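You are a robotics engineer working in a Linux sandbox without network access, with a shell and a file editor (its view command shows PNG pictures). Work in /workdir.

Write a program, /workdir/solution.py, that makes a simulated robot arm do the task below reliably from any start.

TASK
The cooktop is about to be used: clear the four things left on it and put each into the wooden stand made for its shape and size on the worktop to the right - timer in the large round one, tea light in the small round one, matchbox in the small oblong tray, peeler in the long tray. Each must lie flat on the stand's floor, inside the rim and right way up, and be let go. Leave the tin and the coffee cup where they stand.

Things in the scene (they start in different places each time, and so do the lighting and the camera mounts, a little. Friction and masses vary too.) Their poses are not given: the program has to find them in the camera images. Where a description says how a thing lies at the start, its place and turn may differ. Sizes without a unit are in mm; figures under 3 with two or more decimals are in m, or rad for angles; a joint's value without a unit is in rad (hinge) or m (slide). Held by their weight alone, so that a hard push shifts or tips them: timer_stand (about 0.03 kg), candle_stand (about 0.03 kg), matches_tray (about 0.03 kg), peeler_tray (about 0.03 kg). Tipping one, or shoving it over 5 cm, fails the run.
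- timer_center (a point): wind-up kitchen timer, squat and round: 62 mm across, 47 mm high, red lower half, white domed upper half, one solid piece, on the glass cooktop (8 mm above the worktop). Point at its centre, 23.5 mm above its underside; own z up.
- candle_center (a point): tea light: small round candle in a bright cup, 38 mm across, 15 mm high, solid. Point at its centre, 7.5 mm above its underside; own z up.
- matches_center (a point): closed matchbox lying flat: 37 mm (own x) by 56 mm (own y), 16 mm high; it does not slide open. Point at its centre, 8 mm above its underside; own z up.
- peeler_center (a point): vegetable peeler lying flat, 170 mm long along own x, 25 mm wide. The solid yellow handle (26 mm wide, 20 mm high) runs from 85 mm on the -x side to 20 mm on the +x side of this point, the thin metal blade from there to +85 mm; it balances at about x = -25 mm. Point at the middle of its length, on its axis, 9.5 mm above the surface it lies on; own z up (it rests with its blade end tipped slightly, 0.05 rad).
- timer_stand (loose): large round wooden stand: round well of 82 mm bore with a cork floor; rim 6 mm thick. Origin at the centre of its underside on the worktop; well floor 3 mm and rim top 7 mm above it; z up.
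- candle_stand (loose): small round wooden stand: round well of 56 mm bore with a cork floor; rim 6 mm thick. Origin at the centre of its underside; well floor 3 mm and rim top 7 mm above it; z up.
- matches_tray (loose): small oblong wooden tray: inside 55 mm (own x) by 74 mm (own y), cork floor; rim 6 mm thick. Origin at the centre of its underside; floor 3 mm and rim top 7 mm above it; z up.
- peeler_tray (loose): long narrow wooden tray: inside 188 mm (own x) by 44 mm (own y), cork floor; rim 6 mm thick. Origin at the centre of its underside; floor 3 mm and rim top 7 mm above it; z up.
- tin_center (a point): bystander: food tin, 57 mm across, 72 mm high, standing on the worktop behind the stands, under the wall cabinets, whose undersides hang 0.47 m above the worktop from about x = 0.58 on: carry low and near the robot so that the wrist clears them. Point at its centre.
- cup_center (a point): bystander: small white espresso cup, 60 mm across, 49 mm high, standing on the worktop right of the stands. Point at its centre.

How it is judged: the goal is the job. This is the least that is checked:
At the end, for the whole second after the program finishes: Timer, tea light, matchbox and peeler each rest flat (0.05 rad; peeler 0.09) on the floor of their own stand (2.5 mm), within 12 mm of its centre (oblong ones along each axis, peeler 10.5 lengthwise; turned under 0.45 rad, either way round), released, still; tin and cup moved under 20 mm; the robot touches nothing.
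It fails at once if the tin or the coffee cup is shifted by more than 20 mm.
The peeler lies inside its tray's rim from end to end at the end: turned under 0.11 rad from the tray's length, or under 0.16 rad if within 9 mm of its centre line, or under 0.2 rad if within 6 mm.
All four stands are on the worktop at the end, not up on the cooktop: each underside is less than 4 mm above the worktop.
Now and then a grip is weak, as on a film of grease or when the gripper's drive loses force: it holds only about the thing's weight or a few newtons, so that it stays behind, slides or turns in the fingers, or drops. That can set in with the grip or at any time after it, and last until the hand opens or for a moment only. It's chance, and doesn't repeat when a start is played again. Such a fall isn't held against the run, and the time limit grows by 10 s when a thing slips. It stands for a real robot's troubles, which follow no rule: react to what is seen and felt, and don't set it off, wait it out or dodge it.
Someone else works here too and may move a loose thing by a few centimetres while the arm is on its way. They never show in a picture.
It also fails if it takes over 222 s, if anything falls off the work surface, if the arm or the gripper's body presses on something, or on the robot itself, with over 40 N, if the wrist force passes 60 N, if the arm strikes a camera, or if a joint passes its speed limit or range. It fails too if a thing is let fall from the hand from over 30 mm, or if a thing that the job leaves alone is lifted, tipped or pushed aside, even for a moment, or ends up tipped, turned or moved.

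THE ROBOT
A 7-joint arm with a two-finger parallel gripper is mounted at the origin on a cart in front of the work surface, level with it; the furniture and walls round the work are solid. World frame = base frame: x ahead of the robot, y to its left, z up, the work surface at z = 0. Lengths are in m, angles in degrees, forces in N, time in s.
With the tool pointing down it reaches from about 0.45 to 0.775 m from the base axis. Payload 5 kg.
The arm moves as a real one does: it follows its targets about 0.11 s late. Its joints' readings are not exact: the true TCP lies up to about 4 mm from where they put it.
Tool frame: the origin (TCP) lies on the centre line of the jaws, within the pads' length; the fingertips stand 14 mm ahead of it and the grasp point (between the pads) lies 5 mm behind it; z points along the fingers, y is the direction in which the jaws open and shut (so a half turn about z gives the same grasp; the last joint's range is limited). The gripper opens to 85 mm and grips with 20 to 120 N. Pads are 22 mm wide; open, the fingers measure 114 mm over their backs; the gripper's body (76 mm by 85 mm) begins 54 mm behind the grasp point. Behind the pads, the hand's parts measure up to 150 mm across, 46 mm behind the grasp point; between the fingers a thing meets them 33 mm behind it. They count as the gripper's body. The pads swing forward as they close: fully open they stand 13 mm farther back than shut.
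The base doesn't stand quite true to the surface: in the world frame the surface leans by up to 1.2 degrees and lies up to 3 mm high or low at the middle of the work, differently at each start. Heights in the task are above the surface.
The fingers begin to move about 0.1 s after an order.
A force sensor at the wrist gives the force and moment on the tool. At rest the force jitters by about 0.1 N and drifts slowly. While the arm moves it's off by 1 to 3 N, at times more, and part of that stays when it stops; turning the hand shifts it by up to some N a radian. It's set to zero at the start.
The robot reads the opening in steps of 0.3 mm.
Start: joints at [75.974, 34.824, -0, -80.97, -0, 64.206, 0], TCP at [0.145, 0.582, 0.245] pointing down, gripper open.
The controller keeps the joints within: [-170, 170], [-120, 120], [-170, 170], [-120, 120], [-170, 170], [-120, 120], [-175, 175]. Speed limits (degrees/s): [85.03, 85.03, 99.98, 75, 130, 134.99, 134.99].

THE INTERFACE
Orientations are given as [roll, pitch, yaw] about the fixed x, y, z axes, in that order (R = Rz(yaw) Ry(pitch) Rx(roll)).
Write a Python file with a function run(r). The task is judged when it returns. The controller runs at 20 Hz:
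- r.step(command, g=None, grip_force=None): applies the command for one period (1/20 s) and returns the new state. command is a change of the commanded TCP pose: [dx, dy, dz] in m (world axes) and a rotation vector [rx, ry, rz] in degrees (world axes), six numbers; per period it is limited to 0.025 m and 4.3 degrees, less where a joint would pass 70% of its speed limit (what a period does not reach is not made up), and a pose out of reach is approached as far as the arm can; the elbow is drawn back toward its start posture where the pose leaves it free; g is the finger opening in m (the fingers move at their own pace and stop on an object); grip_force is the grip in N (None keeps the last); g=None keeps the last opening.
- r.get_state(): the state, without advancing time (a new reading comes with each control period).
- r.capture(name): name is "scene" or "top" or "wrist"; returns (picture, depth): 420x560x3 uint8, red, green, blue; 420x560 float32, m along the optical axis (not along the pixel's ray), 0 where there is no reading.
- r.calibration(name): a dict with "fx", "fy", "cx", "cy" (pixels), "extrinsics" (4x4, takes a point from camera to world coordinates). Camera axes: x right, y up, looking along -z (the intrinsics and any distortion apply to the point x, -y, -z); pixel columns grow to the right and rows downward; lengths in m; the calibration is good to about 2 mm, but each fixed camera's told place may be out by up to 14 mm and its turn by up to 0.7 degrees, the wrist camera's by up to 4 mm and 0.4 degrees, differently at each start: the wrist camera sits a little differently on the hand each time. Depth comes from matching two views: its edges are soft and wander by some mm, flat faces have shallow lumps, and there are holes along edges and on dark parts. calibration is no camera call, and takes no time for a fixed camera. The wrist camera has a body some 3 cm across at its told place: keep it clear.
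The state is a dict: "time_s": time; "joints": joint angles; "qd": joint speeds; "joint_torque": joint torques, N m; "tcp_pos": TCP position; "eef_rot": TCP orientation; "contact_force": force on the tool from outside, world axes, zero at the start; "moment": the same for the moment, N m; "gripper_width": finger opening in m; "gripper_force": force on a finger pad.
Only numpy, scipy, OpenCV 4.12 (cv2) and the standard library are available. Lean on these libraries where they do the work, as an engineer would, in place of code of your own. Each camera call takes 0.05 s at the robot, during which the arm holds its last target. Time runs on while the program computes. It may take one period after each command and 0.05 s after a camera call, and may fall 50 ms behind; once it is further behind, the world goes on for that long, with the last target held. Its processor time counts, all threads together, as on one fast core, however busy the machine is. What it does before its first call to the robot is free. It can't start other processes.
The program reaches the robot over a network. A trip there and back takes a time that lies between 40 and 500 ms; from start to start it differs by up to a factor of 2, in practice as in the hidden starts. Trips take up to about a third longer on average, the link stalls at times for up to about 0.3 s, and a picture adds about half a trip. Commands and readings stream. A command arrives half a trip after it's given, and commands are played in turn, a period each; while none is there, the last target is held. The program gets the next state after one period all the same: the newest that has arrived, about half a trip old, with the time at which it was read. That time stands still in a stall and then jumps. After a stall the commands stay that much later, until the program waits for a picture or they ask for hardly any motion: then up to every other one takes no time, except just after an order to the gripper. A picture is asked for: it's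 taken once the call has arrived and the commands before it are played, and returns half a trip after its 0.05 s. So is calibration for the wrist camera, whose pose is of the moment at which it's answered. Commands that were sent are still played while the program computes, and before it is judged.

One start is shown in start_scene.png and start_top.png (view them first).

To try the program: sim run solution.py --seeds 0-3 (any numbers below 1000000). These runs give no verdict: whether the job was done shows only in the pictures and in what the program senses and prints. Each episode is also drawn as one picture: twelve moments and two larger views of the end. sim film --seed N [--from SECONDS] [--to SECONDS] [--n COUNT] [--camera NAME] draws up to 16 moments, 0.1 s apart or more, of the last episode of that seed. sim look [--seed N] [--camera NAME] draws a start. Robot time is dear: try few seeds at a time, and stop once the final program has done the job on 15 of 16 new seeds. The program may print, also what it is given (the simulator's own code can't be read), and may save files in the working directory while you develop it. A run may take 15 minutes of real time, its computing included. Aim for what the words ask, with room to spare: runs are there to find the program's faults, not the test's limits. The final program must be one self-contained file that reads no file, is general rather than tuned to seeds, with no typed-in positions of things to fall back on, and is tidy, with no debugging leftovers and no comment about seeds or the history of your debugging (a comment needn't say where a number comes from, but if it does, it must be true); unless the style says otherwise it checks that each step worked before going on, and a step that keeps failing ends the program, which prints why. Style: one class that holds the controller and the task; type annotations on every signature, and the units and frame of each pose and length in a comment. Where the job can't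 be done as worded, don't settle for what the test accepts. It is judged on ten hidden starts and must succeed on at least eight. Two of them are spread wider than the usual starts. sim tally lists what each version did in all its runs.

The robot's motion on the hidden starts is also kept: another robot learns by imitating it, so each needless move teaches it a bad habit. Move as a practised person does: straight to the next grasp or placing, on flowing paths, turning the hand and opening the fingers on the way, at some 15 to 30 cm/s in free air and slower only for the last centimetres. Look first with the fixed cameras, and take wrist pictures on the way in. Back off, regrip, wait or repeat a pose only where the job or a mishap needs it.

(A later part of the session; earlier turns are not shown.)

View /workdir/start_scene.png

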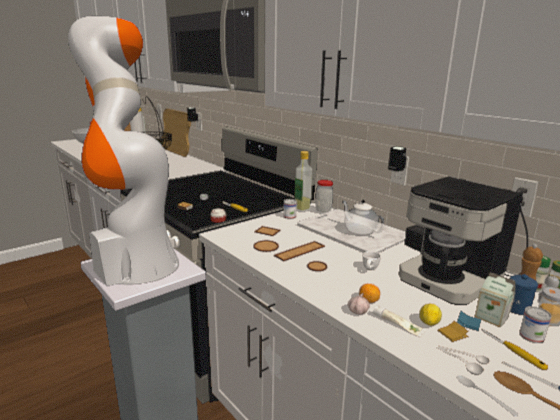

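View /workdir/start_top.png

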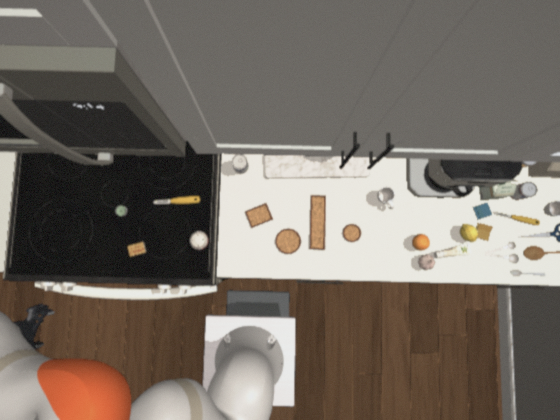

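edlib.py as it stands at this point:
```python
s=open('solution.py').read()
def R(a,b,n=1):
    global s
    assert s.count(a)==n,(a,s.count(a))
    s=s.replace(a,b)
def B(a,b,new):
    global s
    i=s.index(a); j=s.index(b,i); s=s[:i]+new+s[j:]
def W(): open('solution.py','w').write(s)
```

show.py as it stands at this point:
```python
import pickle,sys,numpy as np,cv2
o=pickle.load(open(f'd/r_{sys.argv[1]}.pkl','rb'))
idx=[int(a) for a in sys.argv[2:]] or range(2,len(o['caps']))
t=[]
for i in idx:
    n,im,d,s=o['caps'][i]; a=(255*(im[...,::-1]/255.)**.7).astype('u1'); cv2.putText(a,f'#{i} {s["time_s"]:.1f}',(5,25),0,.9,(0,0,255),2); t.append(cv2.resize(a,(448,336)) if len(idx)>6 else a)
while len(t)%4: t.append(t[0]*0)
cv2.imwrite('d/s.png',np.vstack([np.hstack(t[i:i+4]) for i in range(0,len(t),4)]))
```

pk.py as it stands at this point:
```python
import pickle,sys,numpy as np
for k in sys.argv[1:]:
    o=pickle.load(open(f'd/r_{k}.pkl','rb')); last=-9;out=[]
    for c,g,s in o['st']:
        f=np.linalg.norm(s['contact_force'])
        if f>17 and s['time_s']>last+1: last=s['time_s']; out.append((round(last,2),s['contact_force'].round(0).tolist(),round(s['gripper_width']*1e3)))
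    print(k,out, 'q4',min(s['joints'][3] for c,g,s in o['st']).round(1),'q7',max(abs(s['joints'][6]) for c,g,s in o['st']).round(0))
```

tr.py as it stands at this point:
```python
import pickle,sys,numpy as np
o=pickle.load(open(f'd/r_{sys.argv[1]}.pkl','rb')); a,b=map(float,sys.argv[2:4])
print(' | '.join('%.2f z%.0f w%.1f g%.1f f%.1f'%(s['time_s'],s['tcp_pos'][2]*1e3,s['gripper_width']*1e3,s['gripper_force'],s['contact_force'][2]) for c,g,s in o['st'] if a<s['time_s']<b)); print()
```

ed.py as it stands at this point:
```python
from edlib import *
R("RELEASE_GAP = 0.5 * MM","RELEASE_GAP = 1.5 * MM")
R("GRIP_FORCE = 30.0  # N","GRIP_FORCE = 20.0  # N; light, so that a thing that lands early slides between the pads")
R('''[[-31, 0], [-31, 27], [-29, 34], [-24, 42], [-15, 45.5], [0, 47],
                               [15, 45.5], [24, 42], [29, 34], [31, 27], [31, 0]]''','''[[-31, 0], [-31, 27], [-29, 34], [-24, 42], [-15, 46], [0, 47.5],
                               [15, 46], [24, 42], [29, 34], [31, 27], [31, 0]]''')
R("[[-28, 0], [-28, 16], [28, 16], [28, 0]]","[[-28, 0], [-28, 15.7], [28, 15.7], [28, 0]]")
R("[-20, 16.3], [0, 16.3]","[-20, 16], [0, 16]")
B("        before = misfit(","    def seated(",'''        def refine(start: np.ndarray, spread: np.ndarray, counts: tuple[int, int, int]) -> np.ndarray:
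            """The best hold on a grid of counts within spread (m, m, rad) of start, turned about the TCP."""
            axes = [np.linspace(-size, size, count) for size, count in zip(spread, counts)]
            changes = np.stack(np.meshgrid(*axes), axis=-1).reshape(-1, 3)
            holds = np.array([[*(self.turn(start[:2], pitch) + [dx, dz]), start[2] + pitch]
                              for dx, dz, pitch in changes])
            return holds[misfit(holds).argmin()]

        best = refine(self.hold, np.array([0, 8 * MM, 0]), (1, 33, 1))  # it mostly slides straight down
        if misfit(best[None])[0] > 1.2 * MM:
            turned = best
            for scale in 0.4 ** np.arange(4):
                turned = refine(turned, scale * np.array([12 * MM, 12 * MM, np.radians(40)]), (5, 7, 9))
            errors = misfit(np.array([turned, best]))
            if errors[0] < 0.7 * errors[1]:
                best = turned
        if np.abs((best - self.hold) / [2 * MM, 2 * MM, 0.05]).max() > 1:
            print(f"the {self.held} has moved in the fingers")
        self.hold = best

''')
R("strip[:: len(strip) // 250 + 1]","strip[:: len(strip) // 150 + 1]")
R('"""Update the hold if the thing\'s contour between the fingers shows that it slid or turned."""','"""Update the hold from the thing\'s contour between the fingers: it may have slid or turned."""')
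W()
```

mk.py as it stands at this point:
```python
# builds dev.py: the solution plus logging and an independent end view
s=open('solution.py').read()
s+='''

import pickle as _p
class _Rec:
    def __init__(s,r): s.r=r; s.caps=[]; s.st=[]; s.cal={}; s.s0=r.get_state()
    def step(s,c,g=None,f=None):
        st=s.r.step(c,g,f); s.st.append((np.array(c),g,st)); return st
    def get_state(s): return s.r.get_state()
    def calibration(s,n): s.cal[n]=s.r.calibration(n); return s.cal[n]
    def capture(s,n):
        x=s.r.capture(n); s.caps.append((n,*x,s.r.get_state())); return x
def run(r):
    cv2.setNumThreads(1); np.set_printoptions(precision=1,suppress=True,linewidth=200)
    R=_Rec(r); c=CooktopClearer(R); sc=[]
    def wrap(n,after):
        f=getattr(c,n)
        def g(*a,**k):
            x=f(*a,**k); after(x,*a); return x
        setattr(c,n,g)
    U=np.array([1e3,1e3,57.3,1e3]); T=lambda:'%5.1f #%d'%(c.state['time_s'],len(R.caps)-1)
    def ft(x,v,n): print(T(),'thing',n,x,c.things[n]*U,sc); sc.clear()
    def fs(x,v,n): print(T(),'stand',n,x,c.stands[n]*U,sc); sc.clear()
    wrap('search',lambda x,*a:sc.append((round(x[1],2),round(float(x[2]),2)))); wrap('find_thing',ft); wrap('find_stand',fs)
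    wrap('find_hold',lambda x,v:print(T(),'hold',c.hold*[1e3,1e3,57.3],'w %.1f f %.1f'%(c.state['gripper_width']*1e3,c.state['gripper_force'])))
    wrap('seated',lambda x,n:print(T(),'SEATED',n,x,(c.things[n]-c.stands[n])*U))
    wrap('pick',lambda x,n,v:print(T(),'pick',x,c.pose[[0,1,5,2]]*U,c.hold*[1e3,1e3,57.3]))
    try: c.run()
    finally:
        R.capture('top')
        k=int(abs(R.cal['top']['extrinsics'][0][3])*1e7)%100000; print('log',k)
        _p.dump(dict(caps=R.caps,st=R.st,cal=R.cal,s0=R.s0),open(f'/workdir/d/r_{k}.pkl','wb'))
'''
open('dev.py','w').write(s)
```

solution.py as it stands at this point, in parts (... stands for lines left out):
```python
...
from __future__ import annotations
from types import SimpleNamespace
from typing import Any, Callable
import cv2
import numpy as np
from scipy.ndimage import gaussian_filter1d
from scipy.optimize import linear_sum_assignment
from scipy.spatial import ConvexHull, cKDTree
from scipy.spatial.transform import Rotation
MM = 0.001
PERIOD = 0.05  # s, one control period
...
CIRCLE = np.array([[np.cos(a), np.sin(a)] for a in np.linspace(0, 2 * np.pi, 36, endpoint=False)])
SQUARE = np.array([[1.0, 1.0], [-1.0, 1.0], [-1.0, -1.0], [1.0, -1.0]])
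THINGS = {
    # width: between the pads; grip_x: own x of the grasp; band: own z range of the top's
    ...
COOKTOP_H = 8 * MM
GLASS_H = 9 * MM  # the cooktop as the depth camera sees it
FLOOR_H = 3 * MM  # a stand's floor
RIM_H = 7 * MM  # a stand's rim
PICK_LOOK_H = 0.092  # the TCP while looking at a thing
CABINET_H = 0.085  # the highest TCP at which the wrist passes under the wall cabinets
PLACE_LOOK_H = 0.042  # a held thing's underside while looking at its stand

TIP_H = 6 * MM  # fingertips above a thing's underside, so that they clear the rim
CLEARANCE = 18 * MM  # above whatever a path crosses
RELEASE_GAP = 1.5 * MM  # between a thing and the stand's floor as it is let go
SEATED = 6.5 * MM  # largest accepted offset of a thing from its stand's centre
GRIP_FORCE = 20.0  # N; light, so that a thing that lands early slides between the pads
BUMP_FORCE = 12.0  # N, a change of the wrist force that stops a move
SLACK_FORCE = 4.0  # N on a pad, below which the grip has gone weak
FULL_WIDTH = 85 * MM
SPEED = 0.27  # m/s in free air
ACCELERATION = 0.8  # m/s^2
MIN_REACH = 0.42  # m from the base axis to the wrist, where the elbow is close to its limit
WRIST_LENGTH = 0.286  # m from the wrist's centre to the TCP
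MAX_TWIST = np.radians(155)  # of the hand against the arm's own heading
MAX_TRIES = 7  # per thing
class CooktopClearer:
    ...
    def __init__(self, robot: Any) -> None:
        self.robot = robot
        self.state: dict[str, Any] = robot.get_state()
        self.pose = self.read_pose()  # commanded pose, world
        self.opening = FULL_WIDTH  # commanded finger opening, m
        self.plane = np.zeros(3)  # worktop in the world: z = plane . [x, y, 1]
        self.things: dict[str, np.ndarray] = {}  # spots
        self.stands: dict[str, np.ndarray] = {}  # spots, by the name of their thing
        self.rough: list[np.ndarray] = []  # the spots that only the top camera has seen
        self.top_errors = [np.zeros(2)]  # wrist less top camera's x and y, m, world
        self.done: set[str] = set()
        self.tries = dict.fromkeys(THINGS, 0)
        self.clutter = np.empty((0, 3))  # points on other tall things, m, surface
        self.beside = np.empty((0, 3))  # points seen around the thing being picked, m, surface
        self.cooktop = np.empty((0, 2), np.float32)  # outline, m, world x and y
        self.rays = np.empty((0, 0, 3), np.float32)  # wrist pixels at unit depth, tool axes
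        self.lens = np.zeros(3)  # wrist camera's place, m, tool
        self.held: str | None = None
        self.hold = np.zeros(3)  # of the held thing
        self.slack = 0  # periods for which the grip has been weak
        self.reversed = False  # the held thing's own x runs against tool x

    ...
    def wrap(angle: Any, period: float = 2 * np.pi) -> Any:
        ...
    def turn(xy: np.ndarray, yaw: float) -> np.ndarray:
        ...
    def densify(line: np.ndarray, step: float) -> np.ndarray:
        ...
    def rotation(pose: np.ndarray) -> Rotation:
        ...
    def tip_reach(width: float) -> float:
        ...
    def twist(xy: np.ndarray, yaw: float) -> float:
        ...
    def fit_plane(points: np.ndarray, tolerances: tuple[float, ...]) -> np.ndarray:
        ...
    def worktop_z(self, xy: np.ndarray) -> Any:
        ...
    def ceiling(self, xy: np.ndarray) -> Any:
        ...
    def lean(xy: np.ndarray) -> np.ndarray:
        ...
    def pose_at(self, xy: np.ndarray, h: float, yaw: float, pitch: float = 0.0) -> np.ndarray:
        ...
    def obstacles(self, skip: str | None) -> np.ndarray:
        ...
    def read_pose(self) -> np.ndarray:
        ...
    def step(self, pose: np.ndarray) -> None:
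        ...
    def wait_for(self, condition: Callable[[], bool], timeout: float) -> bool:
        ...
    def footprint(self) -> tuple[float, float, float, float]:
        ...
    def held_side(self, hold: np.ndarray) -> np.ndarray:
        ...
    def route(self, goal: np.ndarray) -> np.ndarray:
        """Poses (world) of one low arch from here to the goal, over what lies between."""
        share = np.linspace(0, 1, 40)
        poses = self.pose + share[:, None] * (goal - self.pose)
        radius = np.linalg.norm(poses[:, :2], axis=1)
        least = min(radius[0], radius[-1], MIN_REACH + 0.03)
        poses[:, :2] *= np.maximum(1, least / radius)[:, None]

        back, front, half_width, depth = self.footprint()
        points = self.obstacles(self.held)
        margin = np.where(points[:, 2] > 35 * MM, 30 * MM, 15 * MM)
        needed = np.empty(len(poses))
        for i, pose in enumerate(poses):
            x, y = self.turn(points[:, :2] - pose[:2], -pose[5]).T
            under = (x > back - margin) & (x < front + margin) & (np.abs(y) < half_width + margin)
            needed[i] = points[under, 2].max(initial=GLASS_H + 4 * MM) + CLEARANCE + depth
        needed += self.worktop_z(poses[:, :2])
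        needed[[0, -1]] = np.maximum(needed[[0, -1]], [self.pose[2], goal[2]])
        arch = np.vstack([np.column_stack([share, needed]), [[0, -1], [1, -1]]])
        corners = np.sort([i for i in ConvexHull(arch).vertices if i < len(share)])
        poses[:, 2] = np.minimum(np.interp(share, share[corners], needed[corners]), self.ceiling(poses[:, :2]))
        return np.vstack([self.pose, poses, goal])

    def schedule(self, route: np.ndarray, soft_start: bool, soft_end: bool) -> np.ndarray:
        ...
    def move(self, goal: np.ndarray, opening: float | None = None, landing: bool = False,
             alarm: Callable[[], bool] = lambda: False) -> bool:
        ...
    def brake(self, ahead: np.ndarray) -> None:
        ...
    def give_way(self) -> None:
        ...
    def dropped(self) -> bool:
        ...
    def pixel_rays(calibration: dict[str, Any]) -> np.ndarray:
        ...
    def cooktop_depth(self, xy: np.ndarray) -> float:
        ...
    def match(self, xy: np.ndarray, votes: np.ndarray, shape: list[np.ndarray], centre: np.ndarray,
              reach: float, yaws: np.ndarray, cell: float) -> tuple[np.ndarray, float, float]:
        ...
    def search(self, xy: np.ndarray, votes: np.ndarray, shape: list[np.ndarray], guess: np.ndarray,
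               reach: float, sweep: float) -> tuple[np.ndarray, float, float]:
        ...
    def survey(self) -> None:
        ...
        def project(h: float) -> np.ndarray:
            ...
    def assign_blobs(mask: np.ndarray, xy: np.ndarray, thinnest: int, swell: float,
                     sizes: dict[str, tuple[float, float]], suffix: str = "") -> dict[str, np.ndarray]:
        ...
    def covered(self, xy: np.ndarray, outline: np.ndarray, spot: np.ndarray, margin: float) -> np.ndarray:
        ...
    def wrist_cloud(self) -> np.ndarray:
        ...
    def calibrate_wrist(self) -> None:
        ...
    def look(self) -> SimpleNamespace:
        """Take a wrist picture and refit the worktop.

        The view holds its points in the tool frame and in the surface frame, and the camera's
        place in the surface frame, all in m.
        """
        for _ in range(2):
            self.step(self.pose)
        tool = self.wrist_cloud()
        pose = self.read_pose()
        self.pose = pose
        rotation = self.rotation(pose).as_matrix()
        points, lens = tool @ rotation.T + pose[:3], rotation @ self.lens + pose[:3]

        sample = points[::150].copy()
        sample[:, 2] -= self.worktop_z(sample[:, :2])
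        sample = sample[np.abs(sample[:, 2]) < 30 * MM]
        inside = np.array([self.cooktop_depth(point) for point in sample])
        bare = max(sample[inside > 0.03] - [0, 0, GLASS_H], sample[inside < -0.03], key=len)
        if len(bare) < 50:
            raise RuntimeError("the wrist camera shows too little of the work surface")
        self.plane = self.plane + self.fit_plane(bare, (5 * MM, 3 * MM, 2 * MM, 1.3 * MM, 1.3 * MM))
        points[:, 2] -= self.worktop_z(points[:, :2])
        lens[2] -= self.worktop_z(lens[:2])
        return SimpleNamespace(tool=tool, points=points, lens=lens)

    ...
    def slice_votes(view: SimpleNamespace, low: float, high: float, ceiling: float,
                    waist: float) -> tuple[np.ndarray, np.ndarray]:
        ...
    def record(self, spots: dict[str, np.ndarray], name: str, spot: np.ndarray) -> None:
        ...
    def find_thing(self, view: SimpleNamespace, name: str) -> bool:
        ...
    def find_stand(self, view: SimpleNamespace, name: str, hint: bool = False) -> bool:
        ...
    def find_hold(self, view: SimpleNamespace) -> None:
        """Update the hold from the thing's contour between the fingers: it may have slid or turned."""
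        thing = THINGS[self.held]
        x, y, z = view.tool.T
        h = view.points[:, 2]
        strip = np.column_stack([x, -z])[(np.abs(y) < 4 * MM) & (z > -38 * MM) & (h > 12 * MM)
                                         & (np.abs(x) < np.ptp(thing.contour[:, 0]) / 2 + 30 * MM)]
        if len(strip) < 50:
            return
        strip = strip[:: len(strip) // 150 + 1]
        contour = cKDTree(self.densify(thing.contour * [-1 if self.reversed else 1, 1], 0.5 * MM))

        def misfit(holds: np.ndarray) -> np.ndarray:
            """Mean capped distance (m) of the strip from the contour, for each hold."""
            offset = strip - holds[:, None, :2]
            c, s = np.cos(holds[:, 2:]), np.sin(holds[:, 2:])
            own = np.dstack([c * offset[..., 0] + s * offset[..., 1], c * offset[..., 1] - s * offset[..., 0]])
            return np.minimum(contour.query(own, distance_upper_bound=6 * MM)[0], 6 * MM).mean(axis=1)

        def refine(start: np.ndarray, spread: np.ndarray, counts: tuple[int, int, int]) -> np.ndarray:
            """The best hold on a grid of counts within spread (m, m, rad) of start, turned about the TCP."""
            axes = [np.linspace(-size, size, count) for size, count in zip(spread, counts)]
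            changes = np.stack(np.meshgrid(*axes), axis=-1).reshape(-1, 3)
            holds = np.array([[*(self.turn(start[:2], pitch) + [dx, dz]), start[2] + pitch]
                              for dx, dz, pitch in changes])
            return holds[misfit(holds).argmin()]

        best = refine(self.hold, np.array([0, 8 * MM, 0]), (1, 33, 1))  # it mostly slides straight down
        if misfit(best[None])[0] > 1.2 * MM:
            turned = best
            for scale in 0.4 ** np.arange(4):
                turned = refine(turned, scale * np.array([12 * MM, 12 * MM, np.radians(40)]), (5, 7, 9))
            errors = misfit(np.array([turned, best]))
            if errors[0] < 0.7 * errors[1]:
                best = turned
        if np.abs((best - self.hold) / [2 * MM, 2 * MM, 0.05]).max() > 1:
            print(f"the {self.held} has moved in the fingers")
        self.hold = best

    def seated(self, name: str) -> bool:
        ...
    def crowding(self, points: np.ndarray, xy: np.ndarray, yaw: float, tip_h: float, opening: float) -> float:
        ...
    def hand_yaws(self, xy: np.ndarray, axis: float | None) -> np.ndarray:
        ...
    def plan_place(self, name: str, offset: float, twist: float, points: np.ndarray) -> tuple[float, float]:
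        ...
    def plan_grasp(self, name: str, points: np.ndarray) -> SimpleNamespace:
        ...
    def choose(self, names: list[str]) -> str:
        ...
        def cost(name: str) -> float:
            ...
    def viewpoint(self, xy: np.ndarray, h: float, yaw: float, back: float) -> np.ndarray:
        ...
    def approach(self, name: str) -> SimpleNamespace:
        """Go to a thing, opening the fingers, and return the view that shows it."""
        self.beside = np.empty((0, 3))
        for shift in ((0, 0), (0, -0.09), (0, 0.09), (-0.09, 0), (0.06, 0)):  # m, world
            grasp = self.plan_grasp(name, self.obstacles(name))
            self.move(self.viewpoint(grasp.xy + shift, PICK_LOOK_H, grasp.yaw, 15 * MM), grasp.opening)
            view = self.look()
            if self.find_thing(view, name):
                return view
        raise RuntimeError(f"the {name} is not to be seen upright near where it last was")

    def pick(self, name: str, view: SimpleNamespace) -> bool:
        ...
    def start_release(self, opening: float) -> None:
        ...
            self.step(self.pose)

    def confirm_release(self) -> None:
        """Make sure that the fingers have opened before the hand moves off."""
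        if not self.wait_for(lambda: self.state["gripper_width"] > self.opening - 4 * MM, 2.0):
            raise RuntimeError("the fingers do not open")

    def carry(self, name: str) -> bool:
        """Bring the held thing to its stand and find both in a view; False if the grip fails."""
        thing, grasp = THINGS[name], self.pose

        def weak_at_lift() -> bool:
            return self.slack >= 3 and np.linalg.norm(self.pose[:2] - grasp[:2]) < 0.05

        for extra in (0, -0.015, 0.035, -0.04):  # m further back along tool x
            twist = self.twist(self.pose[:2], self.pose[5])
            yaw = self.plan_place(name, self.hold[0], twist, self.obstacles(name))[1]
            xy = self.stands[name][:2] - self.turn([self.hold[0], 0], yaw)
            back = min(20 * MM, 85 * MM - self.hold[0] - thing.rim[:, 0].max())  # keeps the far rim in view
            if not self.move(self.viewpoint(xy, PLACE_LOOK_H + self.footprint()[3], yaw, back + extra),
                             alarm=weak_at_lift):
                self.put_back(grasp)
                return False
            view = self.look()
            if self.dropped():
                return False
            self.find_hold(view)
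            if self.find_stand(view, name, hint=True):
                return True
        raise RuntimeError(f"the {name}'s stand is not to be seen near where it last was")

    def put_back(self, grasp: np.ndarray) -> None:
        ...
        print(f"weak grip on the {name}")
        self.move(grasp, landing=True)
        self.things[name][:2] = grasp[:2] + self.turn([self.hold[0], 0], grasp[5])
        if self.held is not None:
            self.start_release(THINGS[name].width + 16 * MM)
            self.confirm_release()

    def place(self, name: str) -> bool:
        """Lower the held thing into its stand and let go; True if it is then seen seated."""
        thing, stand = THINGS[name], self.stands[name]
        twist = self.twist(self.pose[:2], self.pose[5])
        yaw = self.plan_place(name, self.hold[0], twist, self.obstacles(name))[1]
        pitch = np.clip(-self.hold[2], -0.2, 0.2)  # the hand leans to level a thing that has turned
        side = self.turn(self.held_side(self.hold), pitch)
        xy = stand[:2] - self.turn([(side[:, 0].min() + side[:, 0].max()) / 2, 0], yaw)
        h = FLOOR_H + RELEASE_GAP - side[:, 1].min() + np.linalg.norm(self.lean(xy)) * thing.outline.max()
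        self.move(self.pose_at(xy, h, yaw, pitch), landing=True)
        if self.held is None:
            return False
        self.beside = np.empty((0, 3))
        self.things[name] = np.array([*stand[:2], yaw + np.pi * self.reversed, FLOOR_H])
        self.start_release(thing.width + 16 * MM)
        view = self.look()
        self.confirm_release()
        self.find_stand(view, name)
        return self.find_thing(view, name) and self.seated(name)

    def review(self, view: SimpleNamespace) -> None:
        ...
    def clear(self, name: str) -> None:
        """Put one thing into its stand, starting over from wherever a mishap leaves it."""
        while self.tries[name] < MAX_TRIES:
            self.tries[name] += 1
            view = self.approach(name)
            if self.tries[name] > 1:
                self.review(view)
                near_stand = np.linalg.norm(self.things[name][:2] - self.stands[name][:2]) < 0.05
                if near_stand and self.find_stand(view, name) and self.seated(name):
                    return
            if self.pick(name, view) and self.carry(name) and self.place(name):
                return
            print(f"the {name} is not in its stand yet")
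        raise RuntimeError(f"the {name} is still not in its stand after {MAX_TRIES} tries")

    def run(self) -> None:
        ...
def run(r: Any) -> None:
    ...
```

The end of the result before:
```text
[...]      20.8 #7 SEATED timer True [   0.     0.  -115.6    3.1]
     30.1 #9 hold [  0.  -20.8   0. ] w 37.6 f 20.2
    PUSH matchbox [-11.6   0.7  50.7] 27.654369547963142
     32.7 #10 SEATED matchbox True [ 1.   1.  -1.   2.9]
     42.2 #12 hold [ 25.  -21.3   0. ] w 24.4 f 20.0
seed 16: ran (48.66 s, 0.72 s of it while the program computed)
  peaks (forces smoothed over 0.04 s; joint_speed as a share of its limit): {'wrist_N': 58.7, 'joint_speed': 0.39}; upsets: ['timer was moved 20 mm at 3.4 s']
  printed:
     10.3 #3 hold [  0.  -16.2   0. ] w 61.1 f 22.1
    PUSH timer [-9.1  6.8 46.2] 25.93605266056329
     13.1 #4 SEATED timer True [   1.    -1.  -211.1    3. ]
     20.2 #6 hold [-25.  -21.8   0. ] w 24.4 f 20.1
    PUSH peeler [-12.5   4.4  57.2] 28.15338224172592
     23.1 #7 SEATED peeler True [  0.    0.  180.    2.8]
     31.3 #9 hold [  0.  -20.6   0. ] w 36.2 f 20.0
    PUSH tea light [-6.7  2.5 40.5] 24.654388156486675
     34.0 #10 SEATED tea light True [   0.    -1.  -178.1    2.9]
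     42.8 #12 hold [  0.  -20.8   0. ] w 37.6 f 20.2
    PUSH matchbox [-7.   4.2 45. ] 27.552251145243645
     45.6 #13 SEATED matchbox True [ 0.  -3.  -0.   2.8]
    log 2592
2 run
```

```bash
cd /workdir; cat > ed.py <<'E'
from edlib import *
R("RELEASE_GAP = 1.5 * MM  # between a thing and the stand's floor as it is let go","RELEASE_GAP = 2.5 * MM  # under a thing as it is let go: the arm is too stiff to press it down")
R("GRIP_FORCE = 20.0  # N; light, so that a thing that lands early slides between the pads","GRIP_FORCE = 20.0  # N")
R("(h > 12 * MM)","(h > GLASS_H + 1.5 * MM)")
R('''        needed[[0, -1]] = np''','''        travel = np.linalg.norm(goal[:2] - self.pose[:2]) + 0.1 * abs(goal[5] - self.pose[5])
        needed = np.minimum(needed, max(self.pose[2], goal[2]) + 4 * max(0, travel - 4 * MM))  # no arch for a nudge
        needed[[0, -1]] = np''')
R('''        place in the surface frame, all in m.
''','''        place in the surface frame, all in m; and the force on a pad (N) just before the picture.
''')
R('''        tool = self.wrist_cloud()
        pose = self.read_pose()
        self.pose = pose
''','''        grip = self.state["gripper_force"]
        tool = self.wrist_cloud()
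        self.pose = pose = self.read_pose()
''')
R("points=points, lens=lens)","points=points, lens=lens, grip=grip)")
R('''    def carry(self, name: str) -> bool:
        """Bring the held thing to its stand and find both in a view; False if the grip fails."""''','''    def carry(self, name: str) -> SimpleNamespace | None:
        """Bring the held thing to its stand and return the view that shows it; None if the grip fails."""''')
R('''                self.put_back(grasp)
                return False
            view = self.look()
            if self.dropped():
                return False
            self.find_hold(view)
            if self.find_stand(view, name, hint=True):
                return True
''','''                self.put_back(grasp)
                return None
            view = self.look()
            if self.dropped():
                return None
            if self.find_stand(view, name, hint=True):
                return view
''')
B("    def place(","        self.beside = np.empty((0, 3))\n        self.things[name]",'''    def placing_pose(self, name: str) -> np.ndarray:
        """The pose (world) that centres the held thing just above its stand's floor."""
        thing, stand = THINGS[name], self.stands[name]
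        twist = self.twist(self.pose[:2], self.pose[5])
        yaw = self.plan_place(name, self.hold[0], twist, self.obstacles(name))[1]
        pitch = np.clip(-self.hold[2], -0.2, 0.2)  # the hand leans to level a thing that has turned
        side = self.turn(self.held_side(self.hold), pitch)
        xy = stand[:2] - self.turn([(side[:, 0].min() + side[:, 0].max()) / 2, 0], yaw)
        h = FLOOR_H + RELEASE_GAP - side[:, 1].min() + np.linalg.norm(self.lean(xy)) * thing.outline.max()
        return self.pose_at(xy, h, yaw, pitch)

    def place(self, name: str, view: SimpleNamespace) -> bool:
        """Lower the held thing, just seen in a view, into its stand and let go; True if it is seated."""
        thing, stand = THINGS[name], self.stands[name]

        def grip_changed() -> bool:
            """The thing may have slid since the view, and would then land early and hard."""
            return looks_left > 0 and abs(self.state["gripper_force"] - view.grip) > 1.5

        for looks_left in (2, 1, 0):
            self.find_hold(view)
            if self.move(self.placing_pose(name), landing=True, alarm=grip_changed) or not grip_changed():
                break
            if self.held is not None:
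                view = self.look()
            if self.held is None or self.dropped():
                return False
        if self.held is None:
            return False
''')
R("np.array([*stand[:2], yaw + np.pi * self.reversed, FLOOR_H])","np.array([*stand[:2], self.pose[5] + np.pi * self.reversed, FLOOR_H])")
R("if self.pick(name, view) and self.carry(name) and self.place(name):","if self.pick(name, view) and (view := self.carry(name)) and self.place(name, view):")
W()
E
python3 ed.py; python3 mk.py; cat > mkdrop.py <<'E'
s=open('dev.py').read()
s=s.replace("        st=s.r.step(c,g,f);","""        C=s.c
        if C is not None and C.held and C.held not in s.did and s.n==0:
            y0=C.stands[C.held][1]; y=C.pose[1]
            if C.held not in s.at: s.at[C.held]=y+(y0-y)*s.rng.uniform(.35,.97)
            if y<s.at[C.held]: s.did.add(C.held); s.n=6; s.w=C.state['gripper_width']+.003; print('INJECT',C.held,C.pose[:3]*1e3)
        if s.n>0: s.n-=1; g=s.w
        st=s.r.step(c,g,f);""").replace("s.s0=r.get_state()","s.s0=r.get_state(); s.c=None; s.did=set(); s.at={}; s.n=0; s.rng=np.random.default_rng()").replace("c=CooktopClearer(R); sc","c=CooktopClearer(R); R.c=c; sc")
open('drop.py','w').write(s)
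E
python3 mkdrop.py; sim run drop.py --seeds 17-18 > log4; grep -v "is in its" log4
```

```text
seed 17: ran (68.02 s, 2.08 s of it while the program computed)
  peaks (forces smoothed over 0.04 s; joint_speed as a share of its limit): {'wrist_N': 9.32, 'joint_speed': 0.52}
  printed:
      4.1 #2 thing tea light True [376.8 385.6   0.5   8.2] [(0.95, 0.38)]
      5.9 #2 pick True [376.8 385.6  44.   34.7] [  0.  -18.6   0. ]
    INJECT tea light [396.6 137.3  75.8]
    the tea light slipped out of the fingers
    the tea light is not in its stand yet
     10.8 #3 thing tea light True [408.1 104.    0.5  -0.2] [(0.8, 0.29)]
     13.3 #3 pick True [408.1 104.   87.4  21.8] [  0.  -18.6   0. ]
     15.7 #4 stand tea light True [ 390.4 -162.    88.8    0. ] [(0.43, 0.53)]
     15.7 #4 hold [  0.  -18.6   0. ] w 35.9 f 20.0
     17.5 #5 stand tea light True [ 390.4 -161.    88.8    0. ] [(0.55, 0.64)]
     17.5 #5 thing tea light True [ 390.4 -163.   110.3    3. ] [(0.95, 0.33)]
     17.5 #5 SEATED tea light True [ 0.  -2.  21.5  3. ]
     20.9 #6 thing timer True [481.1 385.9  88.8   8.2] [(0.81, 0.07)]
     22.7 #6 pick True [481.1 385.9 173.5  30.8] [  0.  -14.2   0. ]
    INJECT timer [ 412.3 -325.9   52.9]
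    the timer slipped out of the fingers
    the timer is not in its stand yet
     28.8 #8 thing timer True [ 410.9 -353.2   88.8    3.9] [(0.78, 0.08)]
     30.7 #8 pick True [ 410.9 -353.2   96.4   15.1] [  0.  -14.2   0. ]
     32.5 #9 stand timer True [ 397.1 -417.2   42.9    0. ] [(0.45, 0.52)]
     32.5 #9 hold [  0.  -15.7   0. ] w 61.1 f 22.1
     34.3 #10 stand timer True [ 397.1 -416.2   42.9    0. ] [(0.37, 0.5)]
     34.3 #10 thing timer True [ 397.1 -420.2   91.9    3. ] [(0.67, 0.08)]
     34.3 #10 SEATED timer True [ 0.  -4.  48.9  3. ]
     38.0 #11 thing matchbox True [381.9 200.7  99.1   8.1] [(0.93, 0.27)]
     39.7 #11 pick True [381.9 200.7  99.1  31.5] [  0.  -18.8   0. ]
    INJECT matchbox [473.6 -59.9  60.5]
    the matchbox slipped out of the fingers
    the matchbox is not in its stand yet
     43.8 #13 thing matchbox True [481.5 -82.9 -62.    6.8] [(-0.12, 0.05), (0.9, 0.24), (0.9, 0.24), (0.0, 0.0)]
     43.8 #13 stand matchbox True [ 479.  -101.4  118.5    0. ] [(0.41, 0.3)]
     43.8 #13 SEATED matchbox False [   2.6   18.5 -180.4    6.8]
     46.2 #13 pick True [481.5 -82.9 118.1  26.9] [  0.  -18.8   0. ]
     47.7 #14 stand matchbox True [ 480.  -102.4  118.5    0. ] [(0.43, 0.38)]
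     47.7 #14 hold [  0.  -19.3   0. ] w 37.9 f 20.0
     49.5 #15 stand matchbox True [ 480.  -101.4  119.5    0. ] [(0.48, 0.57)]
     49.5 #15 thing matchbox True [ 480.  -102.4  300.5    2.8] [(0.94, 0.3)]
     49.5 #15 SEATED matchbox True [  0.   -1.  181.    2.8]
     52.1 #16 thing peeler True [488.2 232.9 297.8   8.1] [(0.85, 0.08)]
     53.9 #16 pick True [476.6 255.  117.8  34.3] [-25.  -19.8   0. ]
    INJECT peeler [504.6  72.4  64.9]
    the peeler slipped out of the fingers
    the peeler is not in its stand yet
     58.8 #18 thing peeler True [474.3  34.9 175.8   2.8] [(0.16, 0.01), (0.47, 0.01), (0.63, 0.01), (0.5, 0.02)]
     58.8 #18 stand peeler True [491.1  42.6 172.1   0. ] [(0.42, 0.12)]
     58.8 #18 SEATED peeler False [-16.8  -7.7   3.7   2.8]
     61.8 #18 pick True [499.3  33.1  -4.2  29.4] [-25.  -22.8   0. ]
     63.2 #19 stand peeler True [490.1  41.6 172.1   0. ] [(0.33, 0.18)]
     63.2 #19 hold [-25.  -23.3   0. ] w 24.1 f 20.9
     65.1 #20 stand peeler True [490.1  41.6 173.1   0. ] [(0.31, 0.15)]
     65.1 #20 thing peeler True [493.1  41.6 172.1   2.9] [(0.7, 0.03)]
     65.1 #20 SEATED peeler True [ 3.   0.  -1.   2.9]
    log 45084
seed 18: ran (71.13 s, 4.83 s of it while the program computed)
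  peaks (forces smoothed over 0.04 s; joint_speed as a share of its limit): {'wrist_N': 57.33, 'joint_speed': 0.54}; upsets: ['timer was moved 35 mm at 2.6 s']
  printed:
      4.4 #2 thing tea light True [573.6 208.6 135.3   8.3] [(0.95, 0.35)]
      5.9 #2 pick True [573.6 208.6  18.6  31.7] [  0.  -18.6   0. ]
    INJECT tea light [528.3  98.8  57.9]
    the tea light slipped out of the fingers
    the tea light is not in its stand yet
      9.3 #4 thing tea light True [522.   75.4 135.3  -0. ] [(0.94, 0.42)]
     11.1 #4 pick True [522.   75.4   5.6  21.9] [  0.  -18.6   0. ]
     12.9 #5 stand tea light True [476.6 -80.7  44.3   0. ] [(0.49, 0.64)]
     12.9 #5 hold [  0.  -18.6   0. ] w 36.4 f 20.1
     14.6 #6 stand tea light True [477.6 -80.7  44.3   0. ] [(0.53, 0.63)]
     14.6 #6 thing tea light True [477.6 -80.7 -14.9   2.8] [(0.95, 0.34)]
     14.6 #6 SEATED tea light True [  0.    0.  -59.3   2.8]
     17.6 #7 thing timer True [473.  459.8  45.7   8.2] [(0.85, 0.07)]
     19.3 #7 pick True [473.  459.8  40.1  26.3] [  0.  -14.2   0. ]
    INJECT timer [436.2 172.4  58.9]
     21.8 #8 stand timer True [447.4   2.9 134.6   0. ] [(0.6, 0.73)]
    the timer has moved in the fingers
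     21.8 #8 hold [  0.  -22.2   0. ] w 32.7 f 21.3
    the timer has moved in the fingers
     22.8 #9 hold [  0.  -30.2   0. ] w 32.7 f 32.1
    the timer has moved in the fingers
     23.6 #10 hold [ -6.  -54.4 -18.6] w 28.1 f 14.6
    the timer slipped out of the fingers
    the timer is not in its stand yet
     25.9 #11 thing timer True [433.4  64.3  45.7  -0.5] [(0.63, 0.08)]
     27.7 #11 pick True [433.4  64.3  49.1  15.5] [  0.  -14.2   0. ]
     29.1 #12 stand timer True [450.4 -16.1 134.6   0. ] [(0.39, 0.48)]
    the timer has moved in the fingers
     29.1 #12 hold [ -6.3 -14.5  -0.2] w 61.1 f 22.0
     31.6 #13 stand timer True [451.4 -15.1 134.6   0. ] [(0.3, 0.35)]
     31.6 #13 thing timer True [451.4 -17.1 -35.2   2.9] [(0.64, 0.1)]
     31.6 #13 SEATED timer True [   0.    -2.  -169.8    2.9]
     33.7 #14 thing matchbox True [429.4 190.6 162.2   8. ] [(0.93, 0.27)]
     35.3 #14 pick True [429.4 190.6 -17.8  28.7] [  0.  -18.8   0. ]
    INJECT matchbox [473.5  17.5  89.1]
    the matchbox slipped out of the fingers
    the matchbox is not in its stand yet
     39.2 #15 thing matchbox True [534.    2.3  77.2  -0.3] [(0.0, 0.0), (0.0, 0.0), (0.88, 0.25), (0.91, 0.23)]
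     39.2 #15 thing tea light True [479.6 -89.7 -14.9   2.9] [(0.88, 0.39)]
     39.2 #15 stand tea light True [479.6 -90.7  44.3   0. ] [(0.57, 0.72)]
     39.2 #15 SEATED tea light True [  0.    1.  -59.3   2.9]
     39.2 #15 thing timer False [451.4 -17.1 -35.2   2.9] [(0.2, 0.03), (0.19, 0.02), (0.2, 0.03), (0.21, 0.03)]
     42.7 #15 pick True [536.2  12.1  77.2  21.6] [-10.  -18.8   0. ]
     45.3 #16 stand matchbox True [ 547.6 -287.3  102.5    0. ] [(0.38, 0.35)]
     45.3 #16 hold [-10.  -18.8   0. ] w 37.9 f 20.2
     46.9 #17 stand matchbox True [ 547.6 -286.3  102.5    0. ] [(0.45, 0.5)]
     46.9 #17 thing matchbox True [ 547.6 -288.3  104.5    2.7] [(0.93, 0.25)]
     46.9 #17 SEATED matchbox True [ 0.  -2.   2.   2.7]
     50.3 #18 thing peeler True [363.6 282.  264.9   8. ] [(0.85, 0.07)]
     51.8 #18 pick True [365.8 306.9  84.9  28.9] [-25.  -19.8   0. ]
    INJECT peeler [449.2  21.1  89.8]
    the peeler slipped out of the fingers
    the peeler is not in its stand yet
     56.5 #19 thing peeler False [445.4 -62.5 264.9   0. ] [(-0.02, 0.0), (0.0, 0.0), (0.21, 0.04), (0.26, 0.04)]
     58.6 #20 thing peeler False [445.4 -62.5 264.9   0. ] [(-0.02, 0.01), (0.0, 0.0), (0.0, 0.0), (0.0, 0.0)]
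     61.2 #21 thing peeler True [401.4  62.5 210.9  -0.5] [(0.0, 0.0), (0.0, 0.0), (0.58, 0.08), (0.6, 0.08)]
     61.2 #21 thing timer True [450.4 -15.1 -35.2   3. ] [(0.74, 0.06)]
     61.2 #21 stand timer True [451.4 -15.1 134.6   0. ] [(0.27, 0.3)]
     61.2 #21 SEATED timer True [  -1.    -0.  -169.8    3. ]
     64.1 #21 pick True [422.9  75.4  30.9  20.6] [-25.  -19.8   0. ]
     66.7 #22 stand peeler True [ 407.3 -185.5  175.1    0. ] [(0.18, 0.1)]
    the peeler has moved in the fingers
     66.7 #22 hold [ -5.5 -19.1   0. ] w 24.4 f 19.7
     68.2 #23 stand peeler True [ 406.3 -185.5  175.1    0. ] [(0.38, 0.17)]
     68.2 #23 thing peeler True [ 409.3 -185.5  175.1    2.9] [(0.76, 0.04)]
     68.2 #23 SEATED peeler True [3.  0.  0.  2.9]
    log 83492
seed 17 drawn, picture: /workdir/pics/film_26_17.png
seed 18 drawn, picture: /workdir/pics/film_26_18.png
2 run
```

```bash
cd /workdir; python3 show.py 45084 3 7 8 12 13 17 18 20; cp d/s.png d/s1.png; python3 show.py 83492 3 8 9 10 11 12 15 19 20 21 22 23;  python3 pk.py 83492; python3 tr.py 83492 20 24.5; python3 tr.py 83492 27 32
```

View /workdir/d/s1.png

View /workdir/d/s.png

```text
83492 [(21.95, [0.0, 11.0, 34.0], 33), (22.97, [-6.0, 16.0, 55.0], 33), (24.0, [-0.0, 6.0, 19.0], 28), (27.73, [-3.0, 2.0, 21.0], 62), (35.26, [1.0, 1.0, 18.0], 38)] q4 -119.9 q7 124.0
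20.02 z47 w61.1 g22.0 f0.2 | 20.07 z49 w61.1 g22.0 f-0.0 | 20.11 z50 w61.1 g22.0 f-0.6 | 20.16 z51 w61.1 g22.0 f-0.2 | 20.21 z52 w61.1 g22.0 f-0.4 | 20.26 z53 w61.1 g22.0 f-0.9 | 20.31 z53 w61.1 g22.0 f-0.9 | 20.36 z54 w61.1 g22.0 f-1.2 | 20.38 z55 w61.1 g22.0 f-1.4 | 20.43 z55 w61.1 g22.0 f-1.2 | 20.52 z57 w61.1 g22.0 f-1.0 | 20.55 z57 w61.1 g22.0 f-0.8 | 20.60 z58 w61.1 g22.0 f-2.3 | 20.68 z59 w61.1 g22.0 f-1.1 | 20.73 z59 w61.1 g22.0 f-0.5 | 20.73 z59 w61.1 g22.0 f-0.5 | 20.77 z59 w61.1 g22.0 f-0.9 | 20.87 z59 w61.1 g22.0 f-0.2 | 20.91 z59 w61.1 g22.0 f-0.8 | 20.96 z59 w61.1 g22.0 f-0.5 | 20.99 z59 w61.1 g22.0 f-2.1 | 21.00 z59 w61.1 g22.0 f-1.7 | 21.05 z59 w61.1 g22.0 f-2.5 | 21.16 z59 w63.7 g0.0 f0.1 | 21.22 z59 w64.0 g0.0 f-0.2 | 21.27 z59 w64.0 g0.0 f0.8 | 21.28 z59 w64.0 g0.0 f1.5 | 21.33 z59 w64.0 g0.0 f1.8 | 21.95 z59 w32.7 g21.3 f34.3 | 22.00 z59 w32.7 g21.3 f34.4 | 22.05 z59 w32.7 g21.3 f34.4 | 22.11 z59 w32.7 g21.3 f34.3 | 22.16 z59 w32.7 g21.3 f34.4 | 22.22 z59 w32.7 g21.4 f34.6 | 22.26 z59 w32.7 g22.3 f36.2 | 22.87 z59 w32.7 g32.1 f54.7 | 22.92 z59 w32.7 g32.1 f54.7 | 22.97 z59 w32.7 g32.1 f54.7 | 23.01 z59 w32.7 g32.1 f54.7 | 23.06 z59 w32.7 g32.0 f54.7 | 23.12 z59 w32.7 g32.0 f54.6 | 23.18 z59 w32.7 g29.7 f50.1 | 23.81 z60 w28.1 g14.6 f19.3 | 23.86 z60 w28.1 g14.6 f19.3 | 23.88 z60 w28.1 g14.6 f19.2 | 23.93 z60 w28.1 g14.6 f19.2 | 24.00 z60 w28.1 g14.6 f19.2 | 24.05 z60 w28.1 g14.6 f19.1 | 24.10 z61 w27.0 g16.8 f24.7 | 24.16 z62 w22.1 g16.3 f22.1 | 24.21 z64 w14.1 g0.0 f-0.7 | 24.25 z66 w7.5 g0.0 f-1.0 | 24.30 z70 w0.6 g0.0 f-0.7 | 24.34 z75 w0.0 g0.0 f-1.1 | 24.39 z81 w0.0 g0.0 f0.8 | 24.45 z87 w0.0 g0.0 f1.4

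27.04 z44 w85.0 g0.0 f-0.9 | 27.09 z38 w85.0 g0.0 f-0.6 | 27.12 z34 w85.0 g0.0 f-1.0 | 27.13 z33 w85.0 g0.0 f-1.2 | 27.18 z29 w85.0 g0.0 f-1.1 | 27.30 z22 w85.0 g0.0 f-0.6 | 27.33 z20 w85.0 g0.0 f-0.6 | 27.38 z18 w85.0 g0.0 f-0.7 | 27.44 z17 w85.0 g0.0 f0.1 | 27.49 z16 w85.0 g0.0 f-0.5 | 27.54 z16 w85.0 g0.0 f-0.3 | 27.58 z16 w80.6 g0.0 f-0.1 | 27.63 z16 w74.0 g0.0 f-0.1 | 27.68 z16 w68.3 g0.1 f0.6 | 27.73 z15 w61.7 g19.3 f20.5 | 27.79 z16 w61.4 g18.2 f14.4 | 27.84 z16 w61.4 g18.3 f13.9 | 27.88 z16 w61.4 g18.4 f13.9 | 27.93 z16 w61.4 g18.4 f13.9 | 27.99 z16 w61.4 g18.4 f13.9 | 28.02 z16 w61.4 g18.4 f13.8 | 28.06 z16 w61.4 g18.4 f13.8 | 28.11 z16 w61.4 g18.9 f11.5 | 28.19 z17 w61.4 g22.0 f-2.3 | 28.22 z18 w61.4 g22.0 f-2.4 | 28.27 z21 w61.1 g22.0 f-2.3 | 28.33 z27 w61.1 g22.0 f-1.7 | 28.39 z34 w61.1 g22.0 f-1.0 | 28.44 z39 w61.1 g22.0 f-0.8 | 28.48 z43 w61.1 g22.0 f-0.9 | 28.53 z47 w61.1 g22.0 f-0.8 | 28.57 z48 w61.1 g22.0 f-0.5 | 28.62 z51 w61.1 g22.0 f0.5 | 29.27 z58 w61.1 g22.0 f-1.2 | 29.32 z58 w61.1 g22.0 f-1.0 | 29.38 z58 w61.1 g22.0 f-1.1 | 29.42 z58 w61.1 g22.0 f-1.0 | 29.47 z58 w61.1 g22.0 f-1.1 | 29.54 z58 w61.1 g22.0 f-1.3 | 29.56 z58 w61.1 g22.0 f-1.2 | 29.57 z58 w61.1 g22.0 f-1.1 | 29.62 z58 w61.1 g22.0 f-1.2 | 29.73 z57 w61.1 g22.0 f-0.7 | 29.74 z57 w61.1 g22.0 f-1.0 | 29.79 z57 w61.1 g22.0 f-1.0 | 29.88 z57 w61.1 g22.0 f-0.9 | 29.93 z56 w61.1 g22.0 f-1.2 | 29.98 z56 w61.1 g22.0 f-0.8 | 30.02 z56 w61.1 g22.0 f-1.6 | 30.07 z56 w61.1 g22.0 f-1.2 | 30.11 z56 w61.1 g22.0 f-1.5 | 30.16 z55 w61.1 g22.0 f-1.7 | 30.23 z55 w61.1 g22.0 f-0.8 | 30.27 z55 w61.1 g22.0 f-1.5 | 30.32 z55 w61.1 g22.0 f-1.3 | 30.38 z54 w61.1 g22.0 f-0.2 | 30.41 z54 w61.1 g22.0 f-1.0 | 30.41 z54 w61.1 g22.0 f-1.0 | 30.52 z54 w61.1 g22.0 f-0.6 | 30.54 z53 w61.1 g22.0 f-0.7 | 30.59 z53 w61.1 g22.0 f-0.5 | 30.68 z51 w61.1 g22.0 f-0.1 | 30.73 z48 w61.1 g22.0 f-0.1 | 30.78 z45 w61.1 g22.0 f-0.4 | 30.83 z40 w61.1 g22.0 f-0.6 | 30.88 z36 w61.1 g22.0 f-0.7 | 30.93 z33 w61.1 g22.0 f-1.5 | 30.98 z30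 w61.1 g22.0 f-1.4 | 31.02 z28 w61.1 g22.0 f-1.1 | 31.07 z26 w61.1 g22.0 f-1.2 | 31.62 z22 w78.1 g0.0 f0.2 | 31.67 z22 w78.1 g0.0 f0.1 | 31.72 z22 w78.1 g0.0 f-0.0 | 31.78 z22 w78.1 g0.0 f0.2 | 31.84 z22 w78.1 g0.0 f0.0 | 31.89 z22 w78.1 g0.0 f0.2 | 31.93 z22 w78.1 g0.0 f-0.1 | 31.93 z22 w78.1 g0.0 f-0.1 | 31.93 z22 w78.1 g0.0 f-0.1
```

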